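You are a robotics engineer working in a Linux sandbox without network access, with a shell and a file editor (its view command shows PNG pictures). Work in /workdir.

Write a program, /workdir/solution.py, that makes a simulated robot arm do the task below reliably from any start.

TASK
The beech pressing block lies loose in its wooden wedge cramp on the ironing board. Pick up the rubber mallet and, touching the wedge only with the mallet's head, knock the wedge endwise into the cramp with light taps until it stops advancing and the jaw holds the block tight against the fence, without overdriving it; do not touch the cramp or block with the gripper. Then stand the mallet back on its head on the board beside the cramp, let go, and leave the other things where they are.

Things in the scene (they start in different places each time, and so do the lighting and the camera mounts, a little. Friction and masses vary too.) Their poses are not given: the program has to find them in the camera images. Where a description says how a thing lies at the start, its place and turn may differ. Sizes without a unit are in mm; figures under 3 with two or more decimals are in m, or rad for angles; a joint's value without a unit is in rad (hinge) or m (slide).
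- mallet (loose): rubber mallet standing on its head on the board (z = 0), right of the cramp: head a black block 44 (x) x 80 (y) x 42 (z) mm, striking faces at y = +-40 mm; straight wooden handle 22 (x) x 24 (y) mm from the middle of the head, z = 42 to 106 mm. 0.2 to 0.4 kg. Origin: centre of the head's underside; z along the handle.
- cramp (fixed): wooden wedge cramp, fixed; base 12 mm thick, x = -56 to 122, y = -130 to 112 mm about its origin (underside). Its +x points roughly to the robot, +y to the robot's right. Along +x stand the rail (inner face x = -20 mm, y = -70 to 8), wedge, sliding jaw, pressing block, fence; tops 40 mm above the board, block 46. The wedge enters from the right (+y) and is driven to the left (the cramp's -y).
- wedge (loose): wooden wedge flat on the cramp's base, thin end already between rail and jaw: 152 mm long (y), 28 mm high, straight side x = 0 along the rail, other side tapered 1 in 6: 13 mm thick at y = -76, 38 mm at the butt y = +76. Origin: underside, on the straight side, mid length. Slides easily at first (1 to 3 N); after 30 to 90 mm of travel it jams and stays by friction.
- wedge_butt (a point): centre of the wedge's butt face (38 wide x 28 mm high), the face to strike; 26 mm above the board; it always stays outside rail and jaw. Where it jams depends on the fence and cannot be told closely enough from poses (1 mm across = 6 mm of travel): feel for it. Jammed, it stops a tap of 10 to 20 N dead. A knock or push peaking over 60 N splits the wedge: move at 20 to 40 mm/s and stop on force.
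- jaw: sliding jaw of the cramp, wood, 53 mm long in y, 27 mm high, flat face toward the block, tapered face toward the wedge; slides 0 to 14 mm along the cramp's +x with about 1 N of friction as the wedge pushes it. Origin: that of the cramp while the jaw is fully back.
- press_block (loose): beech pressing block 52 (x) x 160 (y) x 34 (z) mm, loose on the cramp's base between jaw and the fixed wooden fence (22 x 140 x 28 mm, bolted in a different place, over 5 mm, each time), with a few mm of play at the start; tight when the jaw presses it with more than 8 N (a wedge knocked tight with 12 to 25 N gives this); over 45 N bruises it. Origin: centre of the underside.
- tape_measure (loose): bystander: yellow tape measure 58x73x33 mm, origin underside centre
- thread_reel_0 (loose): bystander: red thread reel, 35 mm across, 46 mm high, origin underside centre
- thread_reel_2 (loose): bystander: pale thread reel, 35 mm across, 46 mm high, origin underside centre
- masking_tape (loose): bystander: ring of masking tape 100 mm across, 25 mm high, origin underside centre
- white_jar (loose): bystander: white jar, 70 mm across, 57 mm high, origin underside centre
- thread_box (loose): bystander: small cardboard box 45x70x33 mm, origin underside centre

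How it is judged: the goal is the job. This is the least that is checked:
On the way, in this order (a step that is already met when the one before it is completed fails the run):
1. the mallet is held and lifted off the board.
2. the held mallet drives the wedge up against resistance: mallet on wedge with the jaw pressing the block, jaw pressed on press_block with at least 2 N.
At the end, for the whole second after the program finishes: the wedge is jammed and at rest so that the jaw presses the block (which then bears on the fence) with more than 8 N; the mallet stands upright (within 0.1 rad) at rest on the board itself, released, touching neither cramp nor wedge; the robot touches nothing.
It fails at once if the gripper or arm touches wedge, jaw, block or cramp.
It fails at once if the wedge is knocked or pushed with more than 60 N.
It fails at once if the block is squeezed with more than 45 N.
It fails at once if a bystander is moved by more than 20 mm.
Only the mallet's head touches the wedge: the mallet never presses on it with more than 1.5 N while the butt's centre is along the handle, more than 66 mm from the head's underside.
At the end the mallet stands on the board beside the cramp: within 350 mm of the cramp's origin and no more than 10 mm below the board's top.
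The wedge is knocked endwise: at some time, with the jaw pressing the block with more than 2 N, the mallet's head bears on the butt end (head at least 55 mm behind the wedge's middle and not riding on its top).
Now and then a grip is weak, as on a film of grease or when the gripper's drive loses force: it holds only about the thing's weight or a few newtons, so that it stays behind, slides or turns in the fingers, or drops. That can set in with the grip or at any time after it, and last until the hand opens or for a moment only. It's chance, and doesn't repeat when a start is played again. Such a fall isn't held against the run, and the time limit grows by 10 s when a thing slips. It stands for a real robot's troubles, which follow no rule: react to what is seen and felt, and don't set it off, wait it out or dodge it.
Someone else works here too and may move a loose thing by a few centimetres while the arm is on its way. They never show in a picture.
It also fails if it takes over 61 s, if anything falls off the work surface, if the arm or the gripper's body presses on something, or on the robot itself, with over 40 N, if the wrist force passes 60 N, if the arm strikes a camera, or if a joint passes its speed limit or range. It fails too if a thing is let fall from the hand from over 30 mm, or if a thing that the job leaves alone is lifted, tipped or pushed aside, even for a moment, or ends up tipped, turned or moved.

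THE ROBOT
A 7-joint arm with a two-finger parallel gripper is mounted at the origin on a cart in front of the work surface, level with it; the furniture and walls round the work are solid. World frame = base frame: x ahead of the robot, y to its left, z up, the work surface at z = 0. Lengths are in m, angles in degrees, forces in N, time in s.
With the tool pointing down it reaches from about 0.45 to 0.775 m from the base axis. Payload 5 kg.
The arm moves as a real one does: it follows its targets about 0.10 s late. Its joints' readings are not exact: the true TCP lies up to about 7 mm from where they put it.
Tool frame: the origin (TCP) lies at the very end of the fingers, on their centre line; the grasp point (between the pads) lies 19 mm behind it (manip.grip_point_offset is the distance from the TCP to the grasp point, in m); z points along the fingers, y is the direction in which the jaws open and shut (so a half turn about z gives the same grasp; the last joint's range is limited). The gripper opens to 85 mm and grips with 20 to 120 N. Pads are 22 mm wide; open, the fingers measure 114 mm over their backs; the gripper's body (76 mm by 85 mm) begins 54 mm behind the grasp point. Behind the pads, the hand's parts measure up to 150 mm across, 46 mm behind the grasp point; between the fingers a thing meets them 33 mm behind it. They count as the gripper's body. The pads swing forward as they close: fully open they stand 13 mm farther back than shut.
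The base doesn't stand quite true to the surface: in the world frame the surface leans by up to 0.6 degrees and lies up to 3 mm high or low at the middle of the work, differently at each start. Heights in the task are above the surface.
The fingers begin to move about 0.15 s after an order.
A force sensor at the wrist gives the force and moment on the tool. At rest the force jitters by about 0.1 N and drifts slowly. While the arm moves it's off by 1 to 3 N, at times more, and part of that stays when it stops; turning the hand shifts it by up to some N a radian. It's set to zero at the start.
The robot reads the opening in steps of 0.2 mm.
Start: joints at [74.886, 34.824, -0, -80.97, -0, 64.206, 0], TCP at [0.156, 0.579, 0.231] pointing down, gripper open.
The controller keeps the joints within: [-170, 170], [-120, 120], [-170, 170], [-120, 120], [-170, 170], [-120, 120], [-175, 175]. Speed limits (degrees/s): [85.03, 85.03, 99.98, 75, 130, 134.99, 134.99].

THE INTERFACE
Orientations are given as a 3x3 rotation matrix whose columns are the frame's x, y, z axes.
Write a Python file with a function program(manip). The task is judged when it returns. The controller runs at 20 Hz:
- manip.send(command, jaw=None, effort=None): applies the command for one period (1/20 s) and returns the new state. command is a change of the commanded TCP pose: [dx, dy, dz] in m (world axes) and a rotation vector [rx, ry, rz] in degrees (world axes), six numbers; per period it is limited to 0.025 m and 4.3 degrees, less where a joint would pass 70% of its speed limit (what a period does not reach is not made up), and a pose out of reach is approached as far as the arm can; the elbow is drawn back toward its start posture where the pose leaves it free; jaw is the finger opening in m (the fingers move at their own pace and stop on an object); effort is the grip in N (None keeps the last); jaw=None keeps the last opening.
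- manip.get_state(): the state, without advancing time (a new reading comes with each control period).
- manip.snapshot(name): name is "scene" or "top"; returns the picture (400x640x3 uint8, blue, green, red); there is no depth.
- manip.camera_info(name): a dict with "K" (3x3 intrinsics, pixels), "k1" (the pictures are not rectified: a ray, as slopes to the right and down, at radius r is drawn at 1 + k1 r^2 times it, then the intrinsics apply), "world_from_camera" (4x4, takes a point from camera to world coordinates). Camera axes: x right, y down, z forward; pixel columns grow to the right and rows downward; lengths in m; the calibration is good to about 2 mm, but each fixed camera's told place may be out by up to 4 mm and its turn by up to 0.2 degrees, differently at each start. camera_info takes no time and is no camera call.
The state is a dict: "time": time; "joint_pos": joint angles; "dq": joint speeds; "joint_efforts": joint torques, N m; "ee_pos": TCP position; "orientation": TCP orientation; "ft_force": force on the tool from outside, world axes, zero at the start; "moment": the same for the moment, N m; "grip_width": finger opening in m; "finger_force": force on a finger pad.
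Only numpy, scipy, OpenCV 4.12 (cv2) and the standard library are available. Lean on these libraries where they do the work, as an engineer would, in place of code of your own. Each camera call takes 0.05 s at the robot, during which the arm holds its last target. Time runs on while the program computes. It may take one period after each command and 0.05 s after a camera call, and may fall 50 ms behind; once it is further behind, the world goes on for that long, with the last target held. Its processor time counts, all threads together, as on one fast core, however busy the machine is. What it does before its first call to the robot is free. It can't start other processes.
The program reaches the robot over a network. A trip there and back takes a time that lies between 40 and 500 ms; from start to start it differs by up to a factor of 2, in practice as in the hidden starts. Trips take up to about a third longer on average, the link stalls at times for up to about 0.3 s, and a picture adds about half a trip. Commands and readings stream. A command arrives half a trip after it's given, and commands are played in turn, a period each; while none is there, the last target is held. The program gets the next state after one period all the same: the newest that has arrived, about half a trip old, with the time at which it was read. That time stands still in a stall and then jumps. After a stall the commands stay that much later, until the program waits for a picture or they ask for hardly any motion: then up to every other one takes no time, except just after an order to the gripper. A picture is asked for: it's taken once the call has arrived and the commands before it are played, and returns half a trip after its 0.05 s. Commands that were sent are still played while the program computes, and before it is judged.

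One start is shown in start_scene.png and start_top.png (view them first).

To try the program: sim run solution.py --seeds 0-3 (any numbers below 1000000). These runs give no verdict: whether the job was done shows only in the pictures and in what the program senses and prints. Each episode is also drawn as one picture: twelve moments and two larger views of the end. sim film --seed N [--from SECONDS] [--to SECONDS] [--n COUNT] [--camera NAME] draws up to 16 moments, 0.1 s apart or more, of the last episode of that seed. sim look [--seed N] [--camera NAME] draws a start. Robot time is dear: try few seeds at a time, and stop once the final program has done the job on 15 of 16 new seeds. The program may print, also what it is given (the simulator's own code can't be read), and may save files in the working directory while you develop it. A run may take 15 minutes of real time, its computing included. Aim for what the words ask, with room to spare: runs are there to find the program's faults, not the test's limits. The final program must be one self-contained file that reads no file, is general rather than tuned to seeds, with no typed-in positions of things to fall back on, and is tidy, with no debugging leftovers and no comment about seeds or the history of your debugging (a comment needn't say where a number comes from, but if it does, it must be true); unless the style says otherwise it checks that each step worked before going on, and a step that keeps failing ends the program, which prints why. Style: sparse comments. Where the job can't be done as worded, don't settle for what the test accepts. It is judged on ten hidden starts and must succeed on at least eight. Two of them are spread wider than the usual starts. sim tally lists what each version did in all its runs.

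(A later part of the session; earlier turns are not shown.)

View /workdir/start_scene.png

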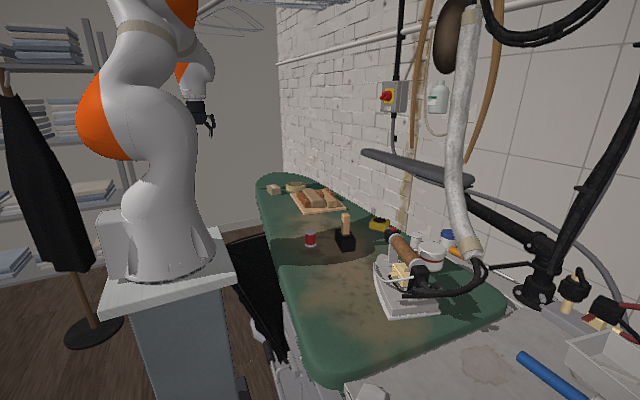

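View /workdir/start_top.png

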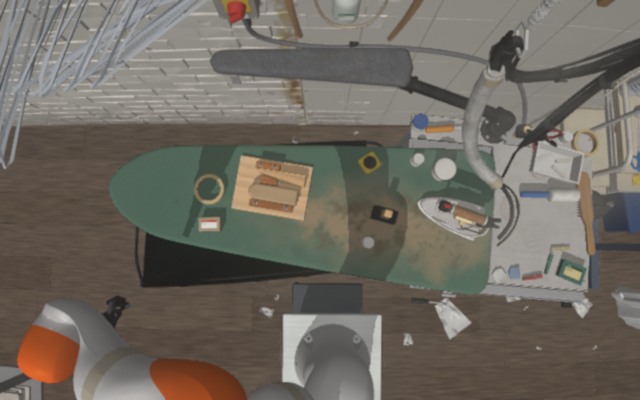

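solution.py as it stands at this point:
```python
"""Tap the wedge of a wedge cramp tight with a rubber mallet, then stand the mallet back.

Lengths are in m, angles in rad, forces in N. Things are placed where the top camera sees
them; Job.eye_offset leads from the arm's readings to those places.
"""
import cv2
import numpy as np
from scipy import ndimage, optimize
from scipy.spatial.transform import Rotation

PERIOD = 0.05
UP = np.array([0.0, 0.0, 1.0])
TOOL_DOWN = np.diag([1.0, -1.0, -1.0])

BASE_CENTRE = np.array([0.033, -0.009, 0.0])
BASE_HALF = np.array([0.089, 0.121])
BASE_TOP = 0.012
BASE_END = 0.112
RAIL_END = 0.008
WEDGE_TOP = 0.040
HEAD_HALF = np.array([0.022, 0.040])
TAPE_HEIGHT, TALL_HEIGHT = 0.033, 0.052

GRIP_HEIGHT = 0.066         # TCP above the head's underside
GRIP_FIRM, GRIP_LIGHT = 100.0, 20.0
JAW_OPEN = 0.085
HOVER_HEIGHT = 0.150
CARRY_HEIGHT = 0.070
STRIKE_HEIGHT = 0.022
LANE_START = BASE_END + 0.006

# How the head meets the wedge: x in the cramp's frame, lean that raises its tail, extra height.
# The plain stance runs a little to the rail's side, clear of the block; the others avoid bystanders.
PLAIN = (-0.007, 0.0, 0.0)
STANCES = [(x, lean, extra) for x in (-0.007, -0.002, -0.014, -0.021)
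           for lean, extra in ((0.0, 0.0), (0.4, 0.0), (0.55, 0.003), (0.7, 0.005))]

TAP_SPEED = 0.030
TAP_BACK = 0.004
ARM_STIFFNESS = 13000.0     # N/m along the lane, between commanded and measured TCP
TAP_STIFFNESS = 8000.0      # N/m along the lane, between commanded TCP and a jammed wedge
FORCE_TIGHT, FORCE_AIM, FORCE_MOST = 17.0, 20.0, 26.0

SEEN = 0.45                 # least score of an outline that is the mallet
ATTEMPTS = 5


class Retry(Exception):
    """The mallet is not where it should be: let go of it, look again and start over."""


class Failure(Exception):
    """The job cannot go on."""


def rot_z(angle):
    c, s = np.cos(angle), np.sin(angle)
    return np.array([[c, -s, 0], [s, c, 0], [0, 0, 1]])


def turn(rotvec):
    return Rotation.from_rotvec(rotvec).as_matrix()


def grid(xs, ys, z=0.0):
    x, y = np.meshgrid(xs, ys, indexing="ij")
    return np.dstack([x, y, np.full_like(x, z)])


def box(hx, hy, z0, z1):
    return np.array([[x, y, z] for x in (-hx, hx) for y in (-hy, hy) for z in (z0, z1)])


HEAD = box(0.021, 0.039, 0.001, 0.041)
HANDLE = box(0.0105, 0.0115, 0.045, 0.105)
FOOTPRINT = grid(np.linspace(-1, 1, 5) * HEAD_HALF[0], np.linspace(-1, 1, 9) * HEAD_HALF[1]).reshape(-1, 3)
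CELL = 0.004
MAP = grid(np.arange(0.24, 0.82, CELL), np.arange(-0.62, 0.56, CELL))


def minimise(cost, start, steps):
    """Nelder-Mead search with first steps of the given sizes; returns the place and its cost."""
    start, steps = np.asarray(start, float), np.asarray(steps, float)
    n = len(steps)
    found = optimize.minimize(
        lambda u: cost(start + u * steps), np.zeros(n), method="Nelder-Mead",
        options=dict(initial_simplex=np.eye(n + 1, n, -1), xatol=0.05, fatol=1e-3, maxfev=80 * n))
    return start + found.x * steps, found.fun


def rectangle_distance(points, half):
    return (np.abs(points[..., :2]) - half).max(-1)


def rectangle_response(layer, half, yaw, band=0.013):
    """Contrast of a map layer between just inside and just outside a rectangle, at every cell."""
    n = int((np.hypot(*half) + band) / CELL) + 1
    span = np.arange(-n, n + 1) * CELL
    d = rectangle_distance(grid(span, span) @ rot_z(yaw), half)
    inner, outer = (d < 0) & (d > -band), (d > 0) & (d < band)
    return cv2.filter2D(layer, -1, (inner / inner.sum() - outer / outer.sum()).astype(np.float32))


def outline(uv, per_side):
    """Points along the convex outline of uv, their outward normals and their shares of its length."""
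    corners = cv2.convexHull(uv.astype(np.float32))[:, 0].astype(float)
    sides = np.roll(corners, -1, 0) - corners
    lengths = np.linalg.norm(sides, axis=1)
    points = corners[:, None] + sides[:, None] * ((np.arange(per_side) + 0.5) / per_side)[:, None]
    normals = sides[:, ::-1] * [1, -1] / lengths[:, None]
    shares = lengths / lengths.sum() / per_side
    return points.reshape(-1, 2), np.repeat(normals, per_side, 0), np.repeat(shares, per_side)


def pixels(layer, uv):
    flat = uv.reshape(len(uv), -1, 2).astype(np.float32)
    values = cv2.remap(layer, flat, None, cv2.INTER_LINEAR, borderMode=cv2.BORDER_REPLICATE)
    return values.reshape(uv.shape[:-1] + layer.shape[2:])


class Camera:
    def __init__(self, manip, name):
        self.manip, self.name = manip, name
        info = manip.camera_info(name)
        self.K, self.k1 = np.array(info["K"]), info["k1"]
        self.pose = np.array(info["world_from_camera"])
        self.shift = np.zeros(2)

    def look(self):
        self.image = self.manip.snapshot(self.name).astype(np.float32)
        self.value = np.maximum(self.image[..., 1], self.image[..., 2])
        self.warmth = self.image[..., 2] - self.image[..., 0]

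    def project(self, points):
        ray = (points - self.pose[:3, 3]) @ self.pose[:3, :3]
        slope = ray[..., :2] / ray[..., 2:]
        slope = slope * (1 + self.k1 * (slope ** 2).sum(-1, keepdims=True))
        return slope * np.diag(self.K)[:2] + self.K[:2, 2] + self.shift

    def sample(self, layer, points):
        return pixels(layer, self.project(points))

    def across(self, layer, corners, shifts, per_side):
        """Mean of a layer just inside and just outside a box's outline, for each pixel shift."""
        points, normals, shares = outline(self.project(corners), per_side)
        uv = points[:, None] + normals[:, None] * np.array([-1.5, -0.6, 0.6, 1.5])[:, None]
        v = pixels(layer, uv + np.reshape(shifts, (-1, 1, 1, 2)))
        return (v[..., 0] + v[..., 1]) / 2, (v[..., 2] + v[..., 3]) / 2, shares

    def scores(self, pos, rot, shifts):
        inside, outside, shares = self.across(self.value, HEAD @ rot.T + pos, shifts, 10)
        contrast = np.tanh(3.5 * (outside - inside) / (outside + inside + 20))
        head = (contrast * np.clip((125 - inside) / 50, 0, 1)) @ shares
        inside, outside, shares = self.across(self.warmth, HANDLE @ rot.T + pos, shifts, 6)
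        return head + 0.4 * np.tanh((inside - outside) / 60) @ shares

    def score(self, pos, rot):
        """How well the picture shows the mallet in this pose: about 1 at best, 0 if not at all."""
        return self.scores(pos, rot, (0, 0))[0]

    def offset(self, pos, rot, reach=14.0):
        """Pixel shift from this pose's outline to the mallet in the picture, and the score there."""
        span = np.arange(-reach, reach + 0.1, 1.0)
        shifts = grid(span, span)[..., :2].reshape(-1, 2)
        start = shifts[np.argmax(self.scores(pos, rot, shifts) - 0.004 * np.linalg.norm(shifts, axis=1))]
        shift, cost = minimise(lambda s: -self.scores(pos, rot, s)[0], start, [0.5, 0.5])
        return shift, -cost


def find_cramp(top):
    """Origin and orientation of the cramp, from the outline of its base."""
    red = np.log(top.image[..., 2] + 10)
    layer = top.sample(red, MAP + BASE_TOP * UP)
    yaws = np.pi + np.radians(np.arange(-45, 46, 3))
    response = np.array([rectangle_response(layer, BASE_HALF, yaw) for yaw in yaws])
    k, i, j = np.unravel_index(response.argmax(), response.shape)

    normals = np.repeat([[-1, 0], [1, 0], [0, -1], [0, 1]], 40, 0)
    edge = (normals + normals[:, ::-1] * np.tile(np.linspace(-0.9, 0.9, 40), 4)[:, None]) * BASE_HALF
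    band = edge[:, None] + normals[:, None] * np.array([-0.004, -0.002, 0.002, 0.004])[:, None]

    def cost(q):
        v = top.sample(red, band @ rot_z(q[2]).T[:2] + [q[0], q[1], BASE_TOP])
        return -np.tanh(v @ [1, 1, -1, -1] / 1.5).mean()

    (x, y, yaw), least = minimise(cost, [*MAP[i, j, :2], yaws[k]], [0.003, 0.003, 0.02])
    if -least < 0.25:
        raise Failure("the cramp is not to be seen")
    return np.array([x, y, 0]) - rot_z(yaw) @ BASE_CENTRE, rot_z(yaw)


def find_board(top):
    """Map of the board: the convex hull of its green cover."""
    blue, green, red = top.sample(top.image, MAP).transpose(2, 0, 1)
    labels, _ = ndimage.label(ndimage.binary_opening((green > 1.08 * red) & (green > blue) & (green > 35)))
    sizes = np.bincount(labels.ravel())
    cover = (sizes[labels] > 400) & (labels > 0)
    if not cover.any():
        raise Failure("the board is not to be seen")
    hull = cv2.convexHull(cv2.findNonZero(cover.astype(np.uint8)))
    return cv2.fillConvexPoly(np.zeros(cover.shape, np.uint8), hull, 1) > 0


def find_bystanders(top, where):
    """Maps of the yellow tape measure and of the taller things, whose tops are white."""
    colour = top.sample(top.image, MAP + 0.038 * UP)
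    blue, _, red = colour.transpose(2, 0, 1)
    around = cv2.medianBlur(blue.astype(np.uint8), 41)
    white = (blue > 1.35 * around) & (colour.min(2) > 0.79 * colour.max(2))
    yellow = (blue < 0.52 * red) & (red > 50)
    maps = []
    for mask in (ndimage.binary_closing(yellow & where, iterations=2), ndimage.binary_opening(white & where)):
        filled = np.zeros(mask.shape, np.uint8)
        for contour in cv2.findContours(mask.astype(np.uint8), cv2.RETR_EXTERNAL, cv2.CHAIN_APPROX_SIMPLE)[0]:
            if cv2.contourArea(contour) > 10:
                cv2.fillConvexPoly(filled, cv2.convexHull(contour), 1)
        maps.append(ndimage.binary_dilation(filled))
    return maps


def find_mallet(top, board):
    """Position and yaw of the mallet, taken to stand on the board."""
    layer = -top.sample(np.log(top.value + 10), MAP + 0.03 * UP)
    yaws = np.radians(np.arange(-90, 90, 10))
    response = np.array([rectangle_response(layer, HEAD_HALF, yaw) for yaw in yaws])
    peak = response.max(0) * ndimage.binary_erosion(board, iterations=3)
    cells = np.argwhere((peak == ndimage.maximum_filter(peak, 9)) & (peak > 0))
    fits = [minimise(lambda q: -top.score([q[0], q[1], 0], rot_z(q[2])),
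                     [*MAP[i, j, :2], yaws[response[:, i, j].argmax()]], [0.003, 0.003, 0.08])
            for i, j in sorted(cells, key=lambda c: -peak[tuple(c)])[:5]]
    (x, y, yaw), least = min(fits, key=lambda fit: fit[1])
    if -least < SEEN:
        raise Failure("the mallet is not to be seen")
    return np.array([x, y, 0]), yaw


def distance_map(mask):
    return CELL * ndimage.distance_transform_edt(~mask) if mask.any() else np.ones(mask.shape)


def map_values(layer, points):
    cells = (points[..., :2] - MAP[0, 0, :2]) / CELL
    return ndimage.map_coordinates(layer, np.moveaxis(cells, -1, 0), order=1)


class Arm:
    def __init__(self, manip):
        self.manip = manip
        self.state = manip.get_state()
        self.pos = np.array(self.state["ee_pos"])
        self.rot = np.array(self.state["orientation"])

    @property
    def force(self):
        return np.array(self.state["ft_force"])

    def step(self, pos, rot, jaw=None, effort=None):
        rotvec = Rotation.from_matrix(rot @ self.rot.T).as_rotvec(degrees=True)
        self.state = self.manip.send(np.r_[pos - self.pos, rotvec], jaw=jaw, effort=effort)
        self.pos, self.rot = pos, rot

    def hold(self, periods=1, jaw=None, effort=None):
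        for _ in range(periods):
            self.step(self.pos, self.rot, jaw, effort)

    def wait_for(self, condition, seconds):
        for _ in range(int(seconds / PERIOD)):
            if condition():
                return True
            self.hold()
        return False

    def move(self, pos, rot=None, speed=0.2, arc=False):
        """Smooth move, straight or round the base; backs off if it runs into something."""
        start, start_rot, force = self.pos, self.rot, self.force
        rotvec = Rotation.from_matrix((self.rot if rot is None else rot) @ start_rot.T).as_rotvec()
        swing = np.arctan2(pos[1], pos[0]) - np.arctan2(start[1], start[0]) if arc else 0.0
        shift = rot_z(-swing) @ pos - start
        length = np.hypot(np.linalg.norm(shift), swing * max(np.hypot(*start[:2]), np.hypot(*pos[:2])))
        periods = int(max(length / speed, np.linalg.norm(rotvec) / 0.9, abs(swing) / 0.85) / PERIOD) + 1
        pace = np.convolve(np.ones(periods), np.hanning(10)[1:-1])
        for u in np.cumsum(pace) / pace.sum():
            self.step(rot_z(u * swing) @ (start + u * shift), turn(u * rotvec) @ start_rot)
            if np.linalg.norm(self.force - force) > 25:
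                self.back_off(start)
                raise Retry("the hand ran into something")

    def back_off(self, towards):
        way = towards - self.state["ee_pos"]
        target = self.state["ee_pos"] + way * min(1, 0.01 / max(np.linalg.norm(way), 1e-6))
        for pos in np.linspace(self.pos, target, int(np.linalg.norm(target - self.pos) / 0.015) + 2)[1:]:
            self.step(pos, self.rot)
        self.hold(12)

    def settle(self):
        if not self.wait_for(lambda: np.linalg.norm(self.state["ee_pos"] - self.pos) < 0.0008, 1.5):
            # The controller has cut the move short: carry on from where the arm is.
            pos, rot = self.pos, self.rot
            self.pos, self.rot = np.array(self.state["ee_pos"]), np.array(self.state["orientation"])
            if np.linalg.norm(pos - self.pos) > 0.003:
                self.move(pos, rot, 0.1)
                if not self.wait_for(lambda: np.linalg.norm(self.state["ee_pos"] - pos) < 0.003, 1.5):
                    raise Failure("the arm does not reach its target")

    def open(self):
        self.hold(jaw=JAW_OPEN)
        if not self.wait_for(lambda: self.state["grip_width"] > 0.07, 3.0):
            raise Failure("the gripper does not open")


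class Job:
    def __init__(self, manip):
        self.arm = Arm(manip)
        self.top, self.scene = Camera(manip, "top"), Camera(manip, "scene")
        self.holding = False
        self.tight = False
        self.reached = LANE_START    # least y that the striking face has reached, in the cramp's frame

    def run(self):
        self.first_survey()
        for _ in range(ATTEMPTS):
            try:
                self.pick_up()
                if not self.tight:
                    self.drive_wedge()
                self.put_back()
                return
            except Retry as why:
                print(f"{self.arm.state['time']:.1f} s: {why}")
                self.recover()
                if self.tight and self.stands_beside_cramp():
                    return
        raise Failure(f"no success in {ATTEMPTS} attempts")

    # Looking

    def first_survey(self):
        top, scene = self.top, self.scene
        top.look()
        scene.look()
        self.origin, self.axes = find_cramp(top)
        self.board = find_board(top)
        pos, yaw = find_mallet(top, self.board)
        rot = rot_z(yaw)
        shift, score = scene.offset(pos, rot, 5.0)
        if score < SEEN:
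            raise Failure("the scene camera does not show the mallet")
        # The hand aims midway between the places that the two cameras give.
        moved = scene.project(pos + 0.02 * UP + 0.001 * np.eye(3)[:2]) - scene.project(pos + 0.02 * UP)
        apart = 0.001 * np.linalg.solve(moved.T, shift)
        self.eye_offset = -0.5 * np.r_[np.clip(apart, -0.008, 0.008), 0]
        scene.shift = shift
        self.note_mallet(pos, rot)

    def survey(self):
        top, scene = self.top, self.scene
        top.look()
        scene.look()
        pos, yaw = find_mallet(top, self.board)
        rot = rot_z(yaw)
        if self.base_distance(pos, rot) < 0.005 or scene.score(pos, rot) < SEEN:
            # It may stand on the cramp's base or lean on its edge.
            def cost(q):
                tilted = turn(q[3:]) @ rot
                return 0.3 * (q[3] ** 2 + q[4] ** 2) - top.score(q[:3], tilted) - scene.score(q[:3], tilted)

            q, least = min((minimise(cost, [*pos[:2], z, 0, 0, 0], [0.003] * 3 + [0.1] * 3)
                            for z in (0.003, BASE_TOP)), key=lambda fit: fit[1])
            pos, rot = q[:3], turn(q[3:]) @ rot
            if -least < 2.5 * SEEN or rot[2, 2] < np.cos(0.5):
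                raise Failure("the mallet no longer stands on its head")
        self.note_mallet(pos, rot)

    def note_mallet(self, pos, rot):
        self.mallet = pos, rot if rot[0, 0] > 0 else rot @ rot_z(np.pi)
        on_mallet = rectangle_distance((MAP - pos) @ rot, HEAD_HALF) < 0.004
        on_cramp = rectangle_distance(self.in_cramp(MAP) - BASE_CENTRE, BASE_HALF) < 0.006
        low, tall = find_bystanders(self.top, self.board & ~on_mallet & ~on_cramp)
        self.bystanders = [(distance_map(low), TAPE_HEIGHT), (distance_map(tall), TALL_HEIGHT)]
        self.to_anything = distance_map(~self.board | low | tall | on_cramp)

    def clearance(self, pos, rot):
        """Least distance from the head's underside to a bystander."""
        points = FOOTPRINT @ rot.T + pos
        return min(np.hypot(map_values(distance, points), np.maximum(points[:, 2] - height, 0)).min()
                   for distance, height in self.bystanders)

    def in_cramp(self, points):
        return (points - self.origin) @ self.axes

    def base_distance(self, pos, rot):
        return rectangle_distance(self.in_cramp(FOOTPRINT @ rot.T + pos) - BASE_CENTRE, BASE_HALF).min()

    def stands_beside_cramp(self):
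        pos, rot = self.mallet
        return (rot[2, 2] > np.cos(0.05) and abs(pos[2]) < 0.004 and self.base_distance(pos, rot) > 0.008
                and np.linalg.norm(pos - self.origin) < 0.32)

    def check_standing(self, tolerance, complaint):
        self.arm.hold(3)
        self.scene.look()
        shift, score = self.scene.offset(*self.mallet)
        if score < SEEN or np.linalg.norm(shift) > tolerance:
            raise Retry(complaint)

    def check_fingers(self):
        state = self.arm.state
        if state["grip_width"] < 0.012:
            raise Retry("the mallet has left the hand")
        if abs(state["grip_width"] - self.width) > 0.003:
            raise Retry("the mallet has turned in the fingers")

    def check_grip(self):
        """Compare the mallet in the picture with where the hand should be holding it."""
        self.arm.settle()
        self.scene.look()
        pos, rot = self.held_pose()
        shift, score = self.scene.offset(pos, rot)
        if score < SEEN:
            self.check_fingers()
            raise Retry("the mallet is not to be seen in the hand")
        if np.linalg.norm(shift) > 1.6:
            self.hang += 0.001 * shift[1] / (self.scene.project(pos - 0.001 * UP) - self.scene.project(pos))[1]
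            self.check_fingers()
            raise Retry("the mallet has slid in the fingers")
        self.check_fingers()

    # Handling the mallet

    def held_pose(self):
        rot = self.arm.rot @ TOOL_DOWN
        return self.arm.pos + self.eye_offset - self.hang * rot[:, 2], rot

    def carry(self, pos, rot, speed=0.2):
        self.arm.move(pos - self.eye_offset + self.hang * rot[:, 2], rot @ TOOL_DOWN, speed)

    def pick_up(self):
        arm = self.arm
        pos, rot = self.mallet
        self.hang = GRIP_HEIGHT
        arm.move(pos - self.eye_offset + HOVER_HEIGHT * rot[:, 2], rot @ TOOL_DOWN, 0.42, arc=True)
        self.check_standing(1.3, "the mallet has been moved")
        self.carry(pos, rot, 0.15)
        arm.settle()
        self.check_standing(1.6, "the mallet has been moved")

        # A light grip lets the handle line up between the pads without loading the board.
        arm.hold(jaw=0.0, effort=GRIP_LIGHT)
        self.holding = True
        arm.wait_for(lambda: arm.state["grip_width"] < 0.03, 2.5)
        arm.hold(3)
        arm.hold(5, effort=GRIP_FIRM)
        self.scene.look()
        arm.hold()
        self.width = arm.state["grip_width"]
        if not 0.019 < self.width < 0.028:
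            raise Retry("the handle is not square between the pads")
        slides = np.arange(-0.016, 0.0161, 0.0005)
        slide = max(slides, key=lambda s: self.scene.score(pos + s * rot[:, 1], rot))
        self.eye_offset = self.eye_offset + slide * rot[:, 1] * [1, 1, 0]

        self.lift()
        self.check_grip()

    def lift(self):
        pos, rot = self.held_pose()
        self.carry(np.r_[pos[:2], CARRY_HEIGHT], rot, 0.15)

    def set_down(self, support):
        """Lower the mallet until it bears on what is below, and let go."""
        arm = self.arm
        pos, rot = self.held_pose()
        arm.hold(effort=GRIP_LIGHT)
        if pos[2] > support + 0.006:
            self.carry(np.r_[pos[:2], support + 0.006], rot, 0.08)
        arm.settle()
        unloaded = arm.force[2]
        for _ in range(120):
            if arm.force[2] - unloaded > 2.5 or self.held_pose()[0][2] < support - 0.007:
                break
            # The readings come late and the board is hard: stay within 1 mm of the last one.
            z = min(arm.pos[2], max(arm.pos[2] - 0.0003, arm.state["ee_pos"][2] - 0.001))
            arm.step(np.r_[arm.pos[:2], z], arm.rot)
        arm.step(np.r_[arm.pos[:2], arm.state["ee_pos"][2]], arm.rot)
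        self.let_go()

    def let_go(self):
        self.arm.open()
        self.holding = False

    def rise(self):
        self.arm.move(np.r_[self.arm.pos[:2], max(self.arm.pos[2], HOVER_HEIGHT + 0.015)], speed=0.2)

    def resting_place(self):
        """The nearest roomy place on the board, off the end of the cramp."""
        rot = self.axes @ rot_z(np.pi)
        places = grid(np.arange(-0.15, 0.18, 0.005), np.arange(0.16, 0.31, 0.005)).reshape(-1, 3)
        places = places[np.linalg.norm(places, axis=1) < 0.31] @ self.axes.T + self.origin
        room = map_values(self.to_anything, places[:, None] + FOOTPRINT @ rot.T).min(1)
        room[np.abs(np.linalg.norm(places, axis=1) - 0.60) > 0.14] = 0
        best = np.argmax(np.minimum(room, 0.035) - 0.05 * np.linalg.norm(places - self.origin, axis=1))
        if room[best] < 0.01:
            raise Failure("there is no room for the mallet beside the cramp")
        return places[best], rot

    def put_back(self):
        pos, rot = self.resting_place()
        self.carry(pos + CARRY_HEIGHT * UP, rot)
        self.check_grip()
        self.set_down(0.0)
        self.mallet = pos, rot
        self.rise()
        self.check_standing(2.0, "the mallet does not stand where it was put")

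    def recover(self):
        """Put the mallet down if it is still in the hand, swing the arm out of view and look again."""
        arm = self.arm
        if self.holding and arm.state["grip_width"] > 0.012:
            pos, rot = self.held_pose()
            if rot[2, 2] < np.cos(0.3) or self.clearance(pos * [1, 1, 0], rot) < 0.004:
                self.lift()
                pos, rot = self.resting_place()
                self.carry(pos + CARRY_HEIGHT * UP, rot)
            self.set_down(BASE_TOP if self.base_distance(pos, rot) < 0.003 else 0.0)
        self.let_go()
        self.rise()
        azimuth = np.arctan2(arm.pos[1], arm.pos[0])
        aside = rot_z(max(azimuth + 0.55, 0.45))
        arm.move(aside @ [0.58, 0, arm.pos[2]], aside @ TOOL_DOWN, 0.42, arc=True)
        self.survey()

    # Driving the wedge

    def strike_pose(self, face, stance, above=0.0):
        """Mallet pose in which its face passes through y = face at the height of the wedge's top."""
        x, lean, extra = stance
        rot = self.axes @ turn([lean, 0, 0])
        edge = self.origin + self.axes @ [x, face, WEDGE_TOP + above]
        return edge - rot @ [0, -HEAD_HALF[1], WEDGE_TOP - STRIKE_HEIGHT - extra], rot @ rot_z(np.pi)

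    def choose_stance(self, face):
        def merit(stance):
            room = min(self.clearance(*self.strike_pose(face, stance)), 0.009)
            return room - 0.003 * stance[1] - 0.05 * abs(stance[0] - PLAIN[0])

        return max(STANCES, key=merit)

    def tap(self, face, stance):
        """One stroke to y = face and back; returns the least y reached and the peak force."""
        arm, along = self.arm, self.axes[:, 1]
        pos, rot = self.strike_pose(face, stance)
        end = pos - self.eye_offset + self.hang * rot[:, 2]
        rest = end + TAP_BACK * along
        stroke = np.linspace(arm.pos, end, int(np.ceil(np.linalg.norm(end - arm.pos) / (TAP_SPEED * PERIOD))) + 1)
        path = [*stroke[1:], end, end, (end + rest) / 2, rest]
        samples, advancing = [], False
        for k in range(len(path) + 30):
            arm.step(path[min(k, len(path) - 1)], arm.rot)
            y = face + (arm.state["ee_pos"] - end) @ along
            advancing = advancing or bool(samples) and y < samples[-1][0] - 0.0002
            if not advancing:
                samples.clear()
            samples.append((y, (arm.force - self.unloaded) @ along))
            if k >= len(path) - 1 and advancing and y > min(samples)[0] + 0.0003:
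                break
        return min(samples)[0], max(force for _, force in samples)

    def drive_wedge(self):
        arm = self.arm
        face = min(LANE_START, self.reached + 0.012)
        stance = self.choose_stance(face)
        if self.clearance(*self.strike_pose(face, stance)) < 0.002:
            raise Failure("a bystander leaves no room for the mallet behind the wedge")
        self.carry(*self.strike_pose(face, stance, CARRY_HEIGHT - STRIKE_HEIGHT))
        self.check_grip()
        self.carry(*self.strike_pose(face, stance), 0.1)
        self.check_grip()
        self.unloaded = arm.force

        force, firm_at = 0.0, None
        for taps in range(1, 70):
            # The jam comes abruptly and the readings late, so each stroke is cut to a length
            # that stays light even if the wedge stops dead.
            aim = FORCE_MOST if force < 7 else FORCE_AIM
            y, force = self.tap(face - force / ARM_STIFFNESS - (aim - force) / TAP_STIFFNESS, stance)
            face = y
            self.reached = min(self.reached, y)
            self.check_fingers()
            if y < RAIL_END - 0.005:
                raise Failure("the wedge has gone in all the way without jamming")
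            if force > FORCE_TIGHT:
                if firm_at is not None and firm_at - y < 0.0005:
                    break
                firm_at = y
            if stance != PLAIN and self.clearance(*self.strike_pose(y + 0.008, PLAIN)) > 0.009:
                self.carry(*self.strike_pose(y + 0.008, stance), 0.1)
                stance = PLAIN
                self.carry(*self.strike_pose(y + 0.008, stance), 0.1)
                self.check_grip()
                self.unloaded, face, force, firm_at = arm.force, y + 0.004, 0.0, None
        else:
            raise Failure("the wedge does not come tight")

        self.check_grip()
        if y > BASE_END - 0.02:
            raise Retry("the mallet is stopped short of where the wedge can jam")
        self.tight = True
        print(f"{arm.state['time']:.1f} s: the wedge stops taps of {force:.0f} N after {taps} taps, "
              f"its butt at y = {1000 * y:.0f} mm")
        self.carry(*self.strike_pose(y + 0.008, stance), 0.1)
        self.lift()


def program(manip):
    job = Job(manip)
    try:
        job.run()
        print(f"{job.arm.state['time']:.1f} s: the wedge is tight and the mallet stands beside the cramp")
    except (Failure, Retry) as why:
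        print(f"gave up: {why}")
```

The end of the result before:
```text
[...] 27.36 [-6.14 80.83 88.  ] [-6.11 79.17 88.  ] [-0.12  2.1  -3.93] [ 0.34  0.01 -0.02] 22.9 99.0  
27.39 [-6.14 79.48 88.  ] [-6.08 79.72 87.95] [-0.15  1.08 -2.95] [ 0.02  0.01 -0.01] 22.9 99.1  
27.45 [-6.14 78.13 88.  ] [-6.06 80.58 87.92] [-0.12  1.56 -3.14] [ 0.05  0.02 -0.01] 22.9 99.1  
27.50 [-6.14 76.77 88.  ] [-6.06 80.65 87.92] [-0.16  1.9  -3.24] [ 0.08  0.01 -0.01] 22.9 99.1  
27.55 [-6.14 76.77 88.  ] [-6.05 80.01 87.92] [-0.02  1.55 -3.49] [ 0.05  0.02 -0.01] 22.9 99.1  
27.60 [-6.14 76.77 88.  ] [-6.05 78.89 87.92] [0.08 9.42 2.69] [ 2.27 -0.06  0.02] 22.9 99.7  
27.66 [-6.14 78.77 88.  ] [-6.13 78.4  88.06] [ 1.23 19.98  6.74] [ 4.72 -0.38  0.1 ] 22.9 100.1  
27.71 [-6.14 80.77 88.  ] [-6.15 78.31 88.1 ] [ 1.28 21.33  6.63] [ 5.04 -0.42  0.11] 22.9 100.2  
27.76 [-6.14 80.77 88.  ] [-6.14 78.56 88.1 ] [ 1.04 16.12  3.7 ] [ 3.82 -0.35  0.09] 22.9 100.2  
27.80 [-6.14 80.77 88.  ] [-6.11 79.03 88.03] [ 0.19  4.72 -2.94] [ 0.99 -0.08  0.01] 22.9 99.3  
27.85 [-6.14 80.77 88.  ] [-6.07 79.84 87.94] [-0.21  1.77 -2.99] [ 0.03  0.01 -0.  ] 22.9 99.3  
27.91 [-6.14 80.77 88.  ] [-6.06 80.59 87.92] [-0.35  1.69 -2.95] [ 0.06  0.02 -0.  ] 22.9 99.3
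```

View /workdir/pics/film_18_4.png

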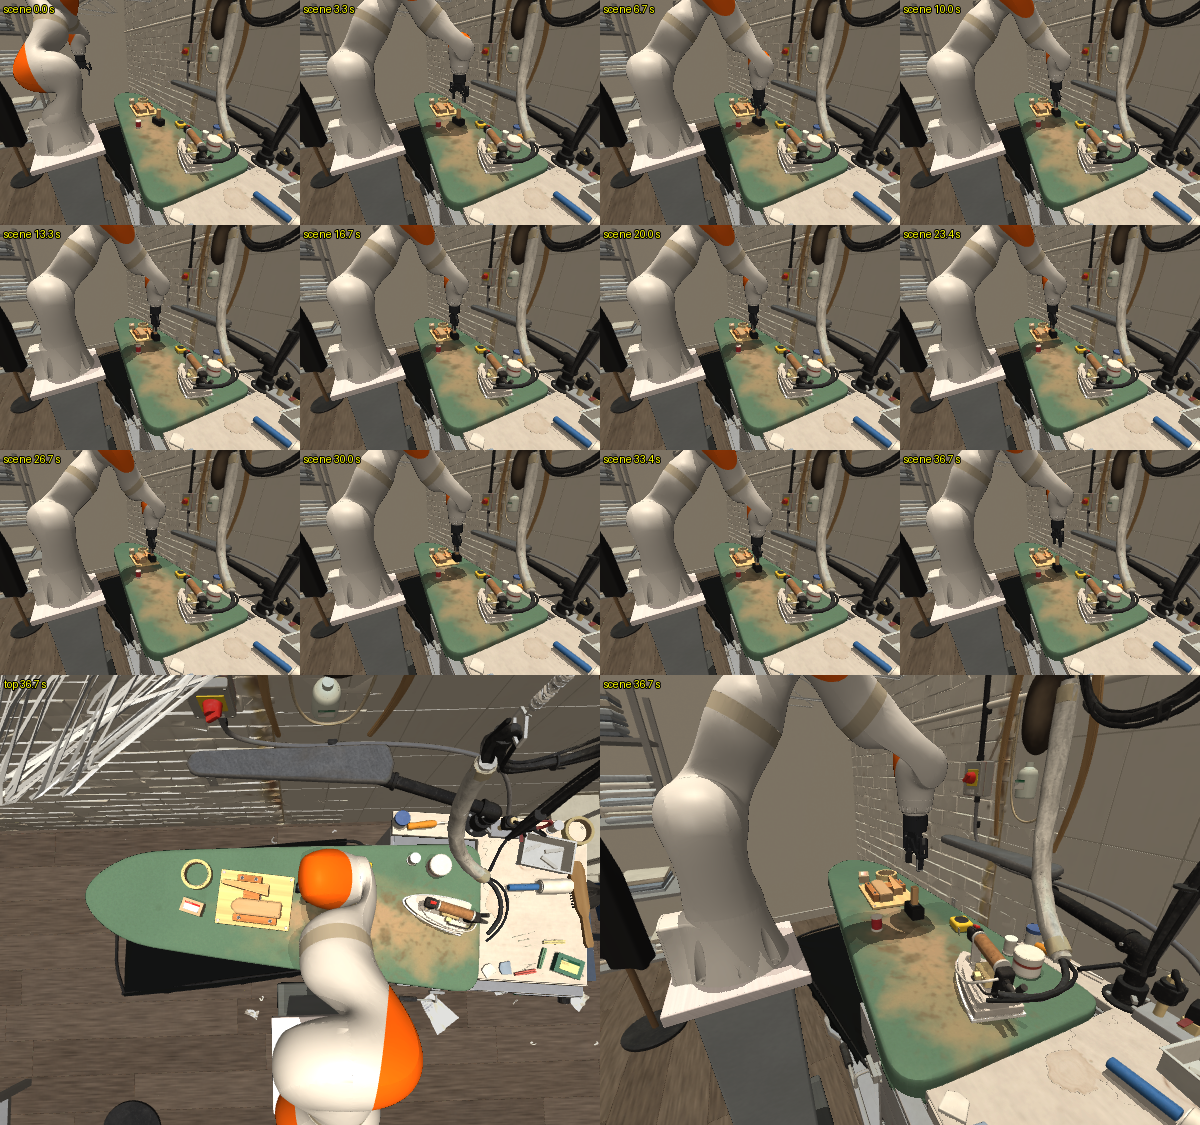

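```bash
cd /workdir; cat > ed.py <<'E'
s=open('solution.py').read()
def rep(a,b):
    global s
    assert s.count(a)==1,(s.count(a),a)
    s=s.replace(a,b)
def between(a,b): return s[s.index(a):s.index(b)]
def save(): open('solution.py','w').write(s)
E
python3 - <<'E'
exec(open('ed.py').read())
rep("= 17.0, 20.0, 26.0","= 18.5, 22.0, 26.0")
rep('''            if np.linalg.norm(self.force - force) > 25:
                self.back_off(start)
                raise Retry("the hand ran into something")
''','''            if np.linalg.norm(self.force - force) > 25:
                self.back_off(start)
                raise Retry("the hand ran into something")
            if width > EMPTY > self.state["grip_width"]:
                self.back_off(self.state["ee_pos"] + UP)
                raise Retry("the mallet has left the hand")
''')
rep("start, start_rot, force = self.pos, self.rot, self.force","start, start_rot, force, width = self.pos, self.rot, self.force, self.state[\"grip_width\"]")
rep("backs off if it runs into something.","backs off on a collision or a drop.")
rep("JAW_OPEN = 0.085\n","JAW_OPEN = 0.085\nEMPTY = 0.017               # fingers closer than this have lost the handle\n")
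rep('if state["grip_width"] < 0.012:','if state["grip_width"] < EMPTY:')
rep(between("    def check_grip","    # Handling"),'''    def look_at_hand(self):
        """How far the mallet has slid down in the fingers, and whether it sits as it was picked up."""
        self.arm.settle()
        self.scene.look()
        pos, rot = self.held_pose()
        shift, score = self.scene.offset(pos, rot)
        if score < SEEN:
            return 0.0, False
        down = (self.scene.project(pos - 0.001 * UP) - self.scene.project(pos))[1] / 0.001
        sag = shift[1] / down
        return sag, abs(sag) < 0.005 and abs(shift[0]) < 1.8

    def check_grip(self):
        self.sag, in_place = self.look_at_hand()
        self.check_fingers()
        if not in_place:
            raise Retry("the mallet has slipped in the fingers")

''')
rep(between("    def set_down","    def let_go"),'''    def set_down(self, support):
        """Lower the mallet until it bears on what is below, and let go."""
        arm = self.arm
        pos, rot = self.held_pose()
        near = support + 0.004 + max(1.15 * self.sag, 0)
        if pos[2] > near:
            self.carry(np.r_[pos[:2], near], rot, 0.12)
        arm.settle()
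        unloaded = arm.force[2]
        for _ in range(120):
            if arm.force[2] - unloaded > 1.5 or self.held_pose()[0][2] < near - 0.011:
                break
            # The readings come late and the board is hard: never get far ahead of the last one.
            z = min(arm.pos[2], max(arm.pos[2] - 0.00015, arm.state["ee_pos"][2] - 0.00055))
            arm.step(np.r_[arm.pos[:2], z], arm.rot)
        arm.step(np.r_[arm.pos[:2], arm.state["ee_pos"][2]], arm.rot)
        self.let_go()

''')
rep('''        if self.holding and arm.state["grip_width"] > 0.012:
            pos, rot = self.held_pose()
''','''        if self.holding:
            self.sag, _ = self.look_at_hand()
        if self.holding and arm.state["grip_width"] > EMPTY:
            pos, rot = self.held_pose()
''')
s=s.replace("        self.hang = GRIP_HEIGHT\n","").replace("self.hang","GRIP_HEIGHT")
rep('''returns the least y reached and the peak force."""''','''returns the least y, the peak force and the weight lost."""''')
rep("samples.append((y, (arm.force - self.unloaded) @ along))","samples.append((y, *(arm.force - self.unloaded) @ self.axes[:, 1:]))")
rep("return min(samples)[0], max(force for _, force in samples)","ys, pushes, lifts = np.transpose(samples)\n        return ys.min(), pushes.max(), lifts.min()")
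rep("y, force = self.tap(","y, force, weight_lost = self.tap(")
rep('''            self.check_fingers()
            if y < RAIL_END''','''            self.check_fingers()
            if weight_lost > 1.2:
                self.check_grip()
                self.unloaded[2] = arm.force[2]
            if y < RAIL_END''')
save()
E
python3 - <<'E'
s=open('solution.py').read()
s=s.replace("        self.tight = True\n",'''        self.tight = True
        along=self.axes[:,1]; p0=arm.pos.copy()
        for w in (0,0,160,0):
            arm.hold(w+1); out=[]
            for u in np.r_[np.linspace(0,.0018,4),np.linspace(.0018,.0035,24)]:
                arm.step(p0-u*along,arm.rot); out.append((1000*(p0-arm.state['ee_pos'])@along,(arm.force-self.unloaded)@along))
            for _ in range(6): arm.hold(); out.append((1000*(p0-arm.state['ee_pos'])@along,(arm.force-self.unloaded)@along))
            out=np.array(out); m=out[:,1]>2; print('wait',w,'depth at 3,8,13 N',np.interp([3,8,13],out[m,1],out[m,0]).round(3),out[-1].round(2))
            arm.move(p0,speed=.03)
''')
open('dev.py','w').write(s+open('wrap.txt').read())
E
sim run dev.py --seeds 1; cat solution.py wrap.txt > dev.py;  sim run dev.py --seeds 204,205,226,201
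```

```text
seed 1: ran (50.39 s, 0.2 s of it while the program computed)
  peaks (forces smoothed over 0.04 s; joint_speed as a share of its limit): {'wrist_N': 20.23, 'joint_speed': 0.42}
  printed:
    logs/r218809_2170
    mallet [ 0.533 -0.164  0.   ] [ 0.  0. -8.] cramp [0.517 0.112 0.   ] eye [-1.9  3.6 -0. ]
    picked 7.1 eye [-2.3  1.1 -0. ] width 22.9
    wait 0 depth at 3,8,13 N [1.405 1.604 1.852] [ 2.1  17.75]
    wait 0 depth at 3,8,13 N [1.353 1.601 1.848] [ 2.1  17.69]
    wait 160 depth at 3,8,13 N [1.384 1.598 1.856] [ 2.1 17.6]
    wait 0 depth at 3,8,13 N [1.343 1.609 1.862] [ 2.09 17.53]
    42.1 s: the wedge stops taps of 21 N after 28 taps, its butt at y = 40 mm
    48.9 s: the wedge is tight and the mallet stands beside the cramp
    looks 0.5:(2.4,0.7)1.09 3.5:(0.0,-0.0)1.09 4.9:(-0.1,-0.0)1.04 7.3:(0.0,0.2)0.94 8.7:(-0.3,-0.2)1.01 9.8:(-0.3,-0.2)0.99 25.1:(-0.2,-0.3)1.00 44.6:(-0.3,-0.1)1.02 49.1:(-0.2,-0.1)1.05
    taps 114.8/0.8 111.7/1.4 108.6/1.0 105.5/0.9 102.4/1.3 99.4/0.9 96.3/1.1 93.4/1.1 90.3/0.9 87.3/0.9 84.4/1.0 81.3/1.7 78.3/0.9 75.2/1.0 72.2/1.4 69.1/1.7 66.1/2.3 63.1/1.8 60.1/1.7 57.1/1.4 54.2/2.0 51.2/1.9 48.3/2.6 45.4/2.1 42.4/2.4 40.1/10.7 39.5/20.4 39.5/20.5
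seed 1 drawn, picture: /workdir/pics/film_19_1.png
1 run
seed 204: ran (34.36 s, 0.19 s of it while the program computed)
  peaks (forces smoothed over 0.04 s; joint_speed as a share of its limit): {'wrist_N': 23.32, 'joint_speed': 0.57}
  printed:
    logs/r218870_2190
    mallet [ 0.575 -0.18   0.   ] [  0.   0. -28.] cramp [0.544 0.158 0.   ] eye [ 1.8  0.5 -0. ]
    picked 7.2 eye [-1.5 -5.7 -0. ] width 22.9
    26.8 s: the wedge stops taps of 21 N after 27 taps, its butt at y = 48 mm
    32.9 s: the wedge is tight and the mallet stands beside the cramp
    looks 0.5:(-0.7,0.4)1.08 3.7:(0.1,0.0)1.03 5.0:(-0.0,0.1)0.87 7.4:(-0.1,-0.3)0.89 9.3:(0.5,-1.0)1.06 10.6:(1.3,-0.1)1.04 21.4:(1.1,0.4)0.91 26.9:(1.2,0.2)0.96 29.5:(1.1,0.4)0.96 33.0:(1.2,-0.4)1.00
    taps 114.8/0.5 111.6/1.1 108.5/0.9 105.4/0.8 102.3/0.8 99.2/0.8 96.1/1.3 93.0/0.7 89.9/0.9 86.9/0.7 83.8/1.2 80.8/1.0 77.8/0.9 75.9/0.8 73.2/0.9 70.2/1.6 67.2/1.1 68.1/-1.2 65.1/-0.4 62.1/-0.0 59.1/0.1 56.1/0.0 53.2/-0.1 50.3/0.4 48.2/13.4 47.9/20.4 47.9/20.8
seed 205: ran (43.14 s, 0.3 s of it while the program computed)
  peaks (forces smoothed over 0.04 s; joint_speed as a share of its limit): {'wrist_N': 22.74, 'joint_speed': 0.7}; upsets: ['mallet was moved 21 mm at 2.9 s']
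  printed:
    logs/r218870_2192
    mallet [ 0.507 -0.16   0.   ] [ 0.  0. 22.] cramp [0.609 0.085 0.   ] eye [-1.7 -2.2 -0. ]
    3.3 s: the mallet has been moved
    mallet [ 0.505 -0.182  0.   ] [ 0.  0. 21.] cramp [0.609 0.085 0.   ] eye [-1.7 -2.2 -0. ]
    picked 11.2 eye [-1.7 -2.2  0. ] width 22.9
    34.1 s: the wedge stops taps of 19 N after 31 taps, its butt at y = 35 mm
    41.7 s: the wedge is tight and the mallet stands beside the cramp
    looks 0.4:(0.1,-0.9)1.04 3.6:(3.4,3.2)1.05 7.7:(-0.1,0.1)1.02 9.0:(-0.1,0.0)1.02 11.4:(0.2,0.0)0.98 14.7:(1.0,-0.3)1.01 16.1:(0.8,-0.1)1.02 25.9:(0.8,0.4)0.90 34.2:(0.6,0.4)0.98 36.9:(0.5,-0.2)0.88 41.8:(0.5,0.1)0.85
    taps 114.8/0.6 111.7/0.8 108.6/0.7 105.7/0.8 102.7/0.8 99.6/0.9 96.4/1.4 93.4/1.1 90.4/1.3 87.7/1.2 84.7/0.9 81.6/1.3 78.6/1.2 75.5/0.7 72.9/1.0 73.7/-0.6 70.7/0.7 67.7/0.7 64.7/0.9 61.8/1.0 58.8/1.1 55.9/1.0 52.9/1.1 50.0/1.3 47.2/1.4 44.3/1.1 41.4/1.1 38.5/1.6 35.9/4.4 34.9/21.3 35.0/18.9
seed 226: ran (42.37 s, 0.33 s of it while the program computed)
  peaks (forces smoothed over 0.04 s; joint_speed as a share of its limit): {'wrist_N': 24.27, 'joint_speed': 0.68}; upsets: ['mallet was moved 32 mm at 2.7 s']
  printed:
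    logs/r218870_2195
    mallet [ 0.585 -0.163  0.   ] [  0.   0. -20.] cramp [0.519 0.087 0.   ] eye [-3. -4. -0.]
    3.3 s: the mallet has been moved
    mallet [ 0.567 -0.189  0.   ] [  0.   0. -19.] cramp [0.519 0.087 0.   ] eye [-3. -4. -0.]
    picked 11.3 eye [-3. -4.  0.] width 22.9
    33.4 s: the wedge stops taps of 21 N after 33 taps, its butt at y = 29 mm
    40.9 s: the wedge is tight and the mallet stands beside the cramp
    looks 0.5:(-0.5,-1.7)1.07 3.5:(0.3,4.4)1.00 7.7:(-0.3,0.1)0.97 9.1:(-0.3,0.1)1.00 11.5:(0.1,0.0)0.91 12.8:(0.7,0.1)1.10 13.9:(0.6,0.2)1.13 29.6:(0.6,0.4)0.99 33.5:(0.8,0.3)0.95 36.0:(0.7,0.4)0.98 41.0:(0.6,0.7)1.00
    taps 114.8/0.6 111.6/1.2 108.5/0.8 105.4/1.2 102.4/1.1 99.3/0.7 96.3/0.6 93.2/0.9 90.0/0.7 86.9/0.9 83.9/0.7 80.9/0.9 77.9/1.0 74.9/0.7 71.7/1.2 68.8/1.6 65.8/1.6 62.8/2.1 59.9/1.7 57.2/2.0 54.6/1.4 51.6/1.8 48.8/1.5 45.7/2.3 43.1/2.5 40.2/2.3 41.0/-0.2 38.1/1.4 35.2/1.4 32.3/1.8 29.7/6.5 28.7/23.5 28.8/21.2
seed 201: ran (36.02 s, 0.22 s of it while the program computed)
  peaks (forces smoothed over 0.04 s; joint_speed as a share of its limit): {'wrist_N': 19.89, 'joint_speed': 0.41}
  printed:
    logs/r218870_2200
    mallet [ 0.443 -0.087  0.   ] [ 0.  0. -9.] cramp [0.546 0.142 0.   ] eye [ 1.9  4.  -0. ]
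    picked 7.3 eye [ 1.3  0.5 -0. ] width 22.9
    27.8 s: the wedge stops taps of 20 N after 32 taps, its butt at y = 27 mm
    34.5 s: the wedge is tight and the mallet stands beside the cramp
    looks 0.5:(0.5,1.4)0.92 3.4:(-0.2,-0.1)0.85 4.8:(-0.2,-0.1)0.91 7.5:(0.3,0.2)0.91 8.9:(0.2,0.3)1.02 10.1:(0.3,0.1)1.01 27.9:(0.4,0.1)0.94 30.4:(0.3,0.3)1.02 34.7:(0.2,-0.2)1.09
    taps 114.9/0.5 111.8/0.7 108.8/0.6 105.7/0.7 102.7/0.6 99.7/0.7 96.6/0.5 93.6/0.7 90.4/0.9 87.3/0.6 84.1/0.7 81.0/0.7 77.9/0.5 74.8/0.6 71.7/1.0 68.7/0.7 65.6/1.8 62.6/0.9 59.6/1.1 56.6/1.1 53.5/1.0 50.5/1.4 47.6/1.3 44.7/0.9 41.7/1.3 38.9/1.7 35.9/1.1 33.1/1.5 30.2/1.4 27.8/9.9 27.2/19.1 27.2/20.2
seed 201 drawn, picture: /workdir/pics/film_23_201.png
seed 204 drawn, picture: /workdir/pics/film_23_204.png
seed 205 drawn, picture: /workdir/pics/film_23_205.png
seed 226 drawn, picture: /workdir/pics/film_23_226.png
4 run
```

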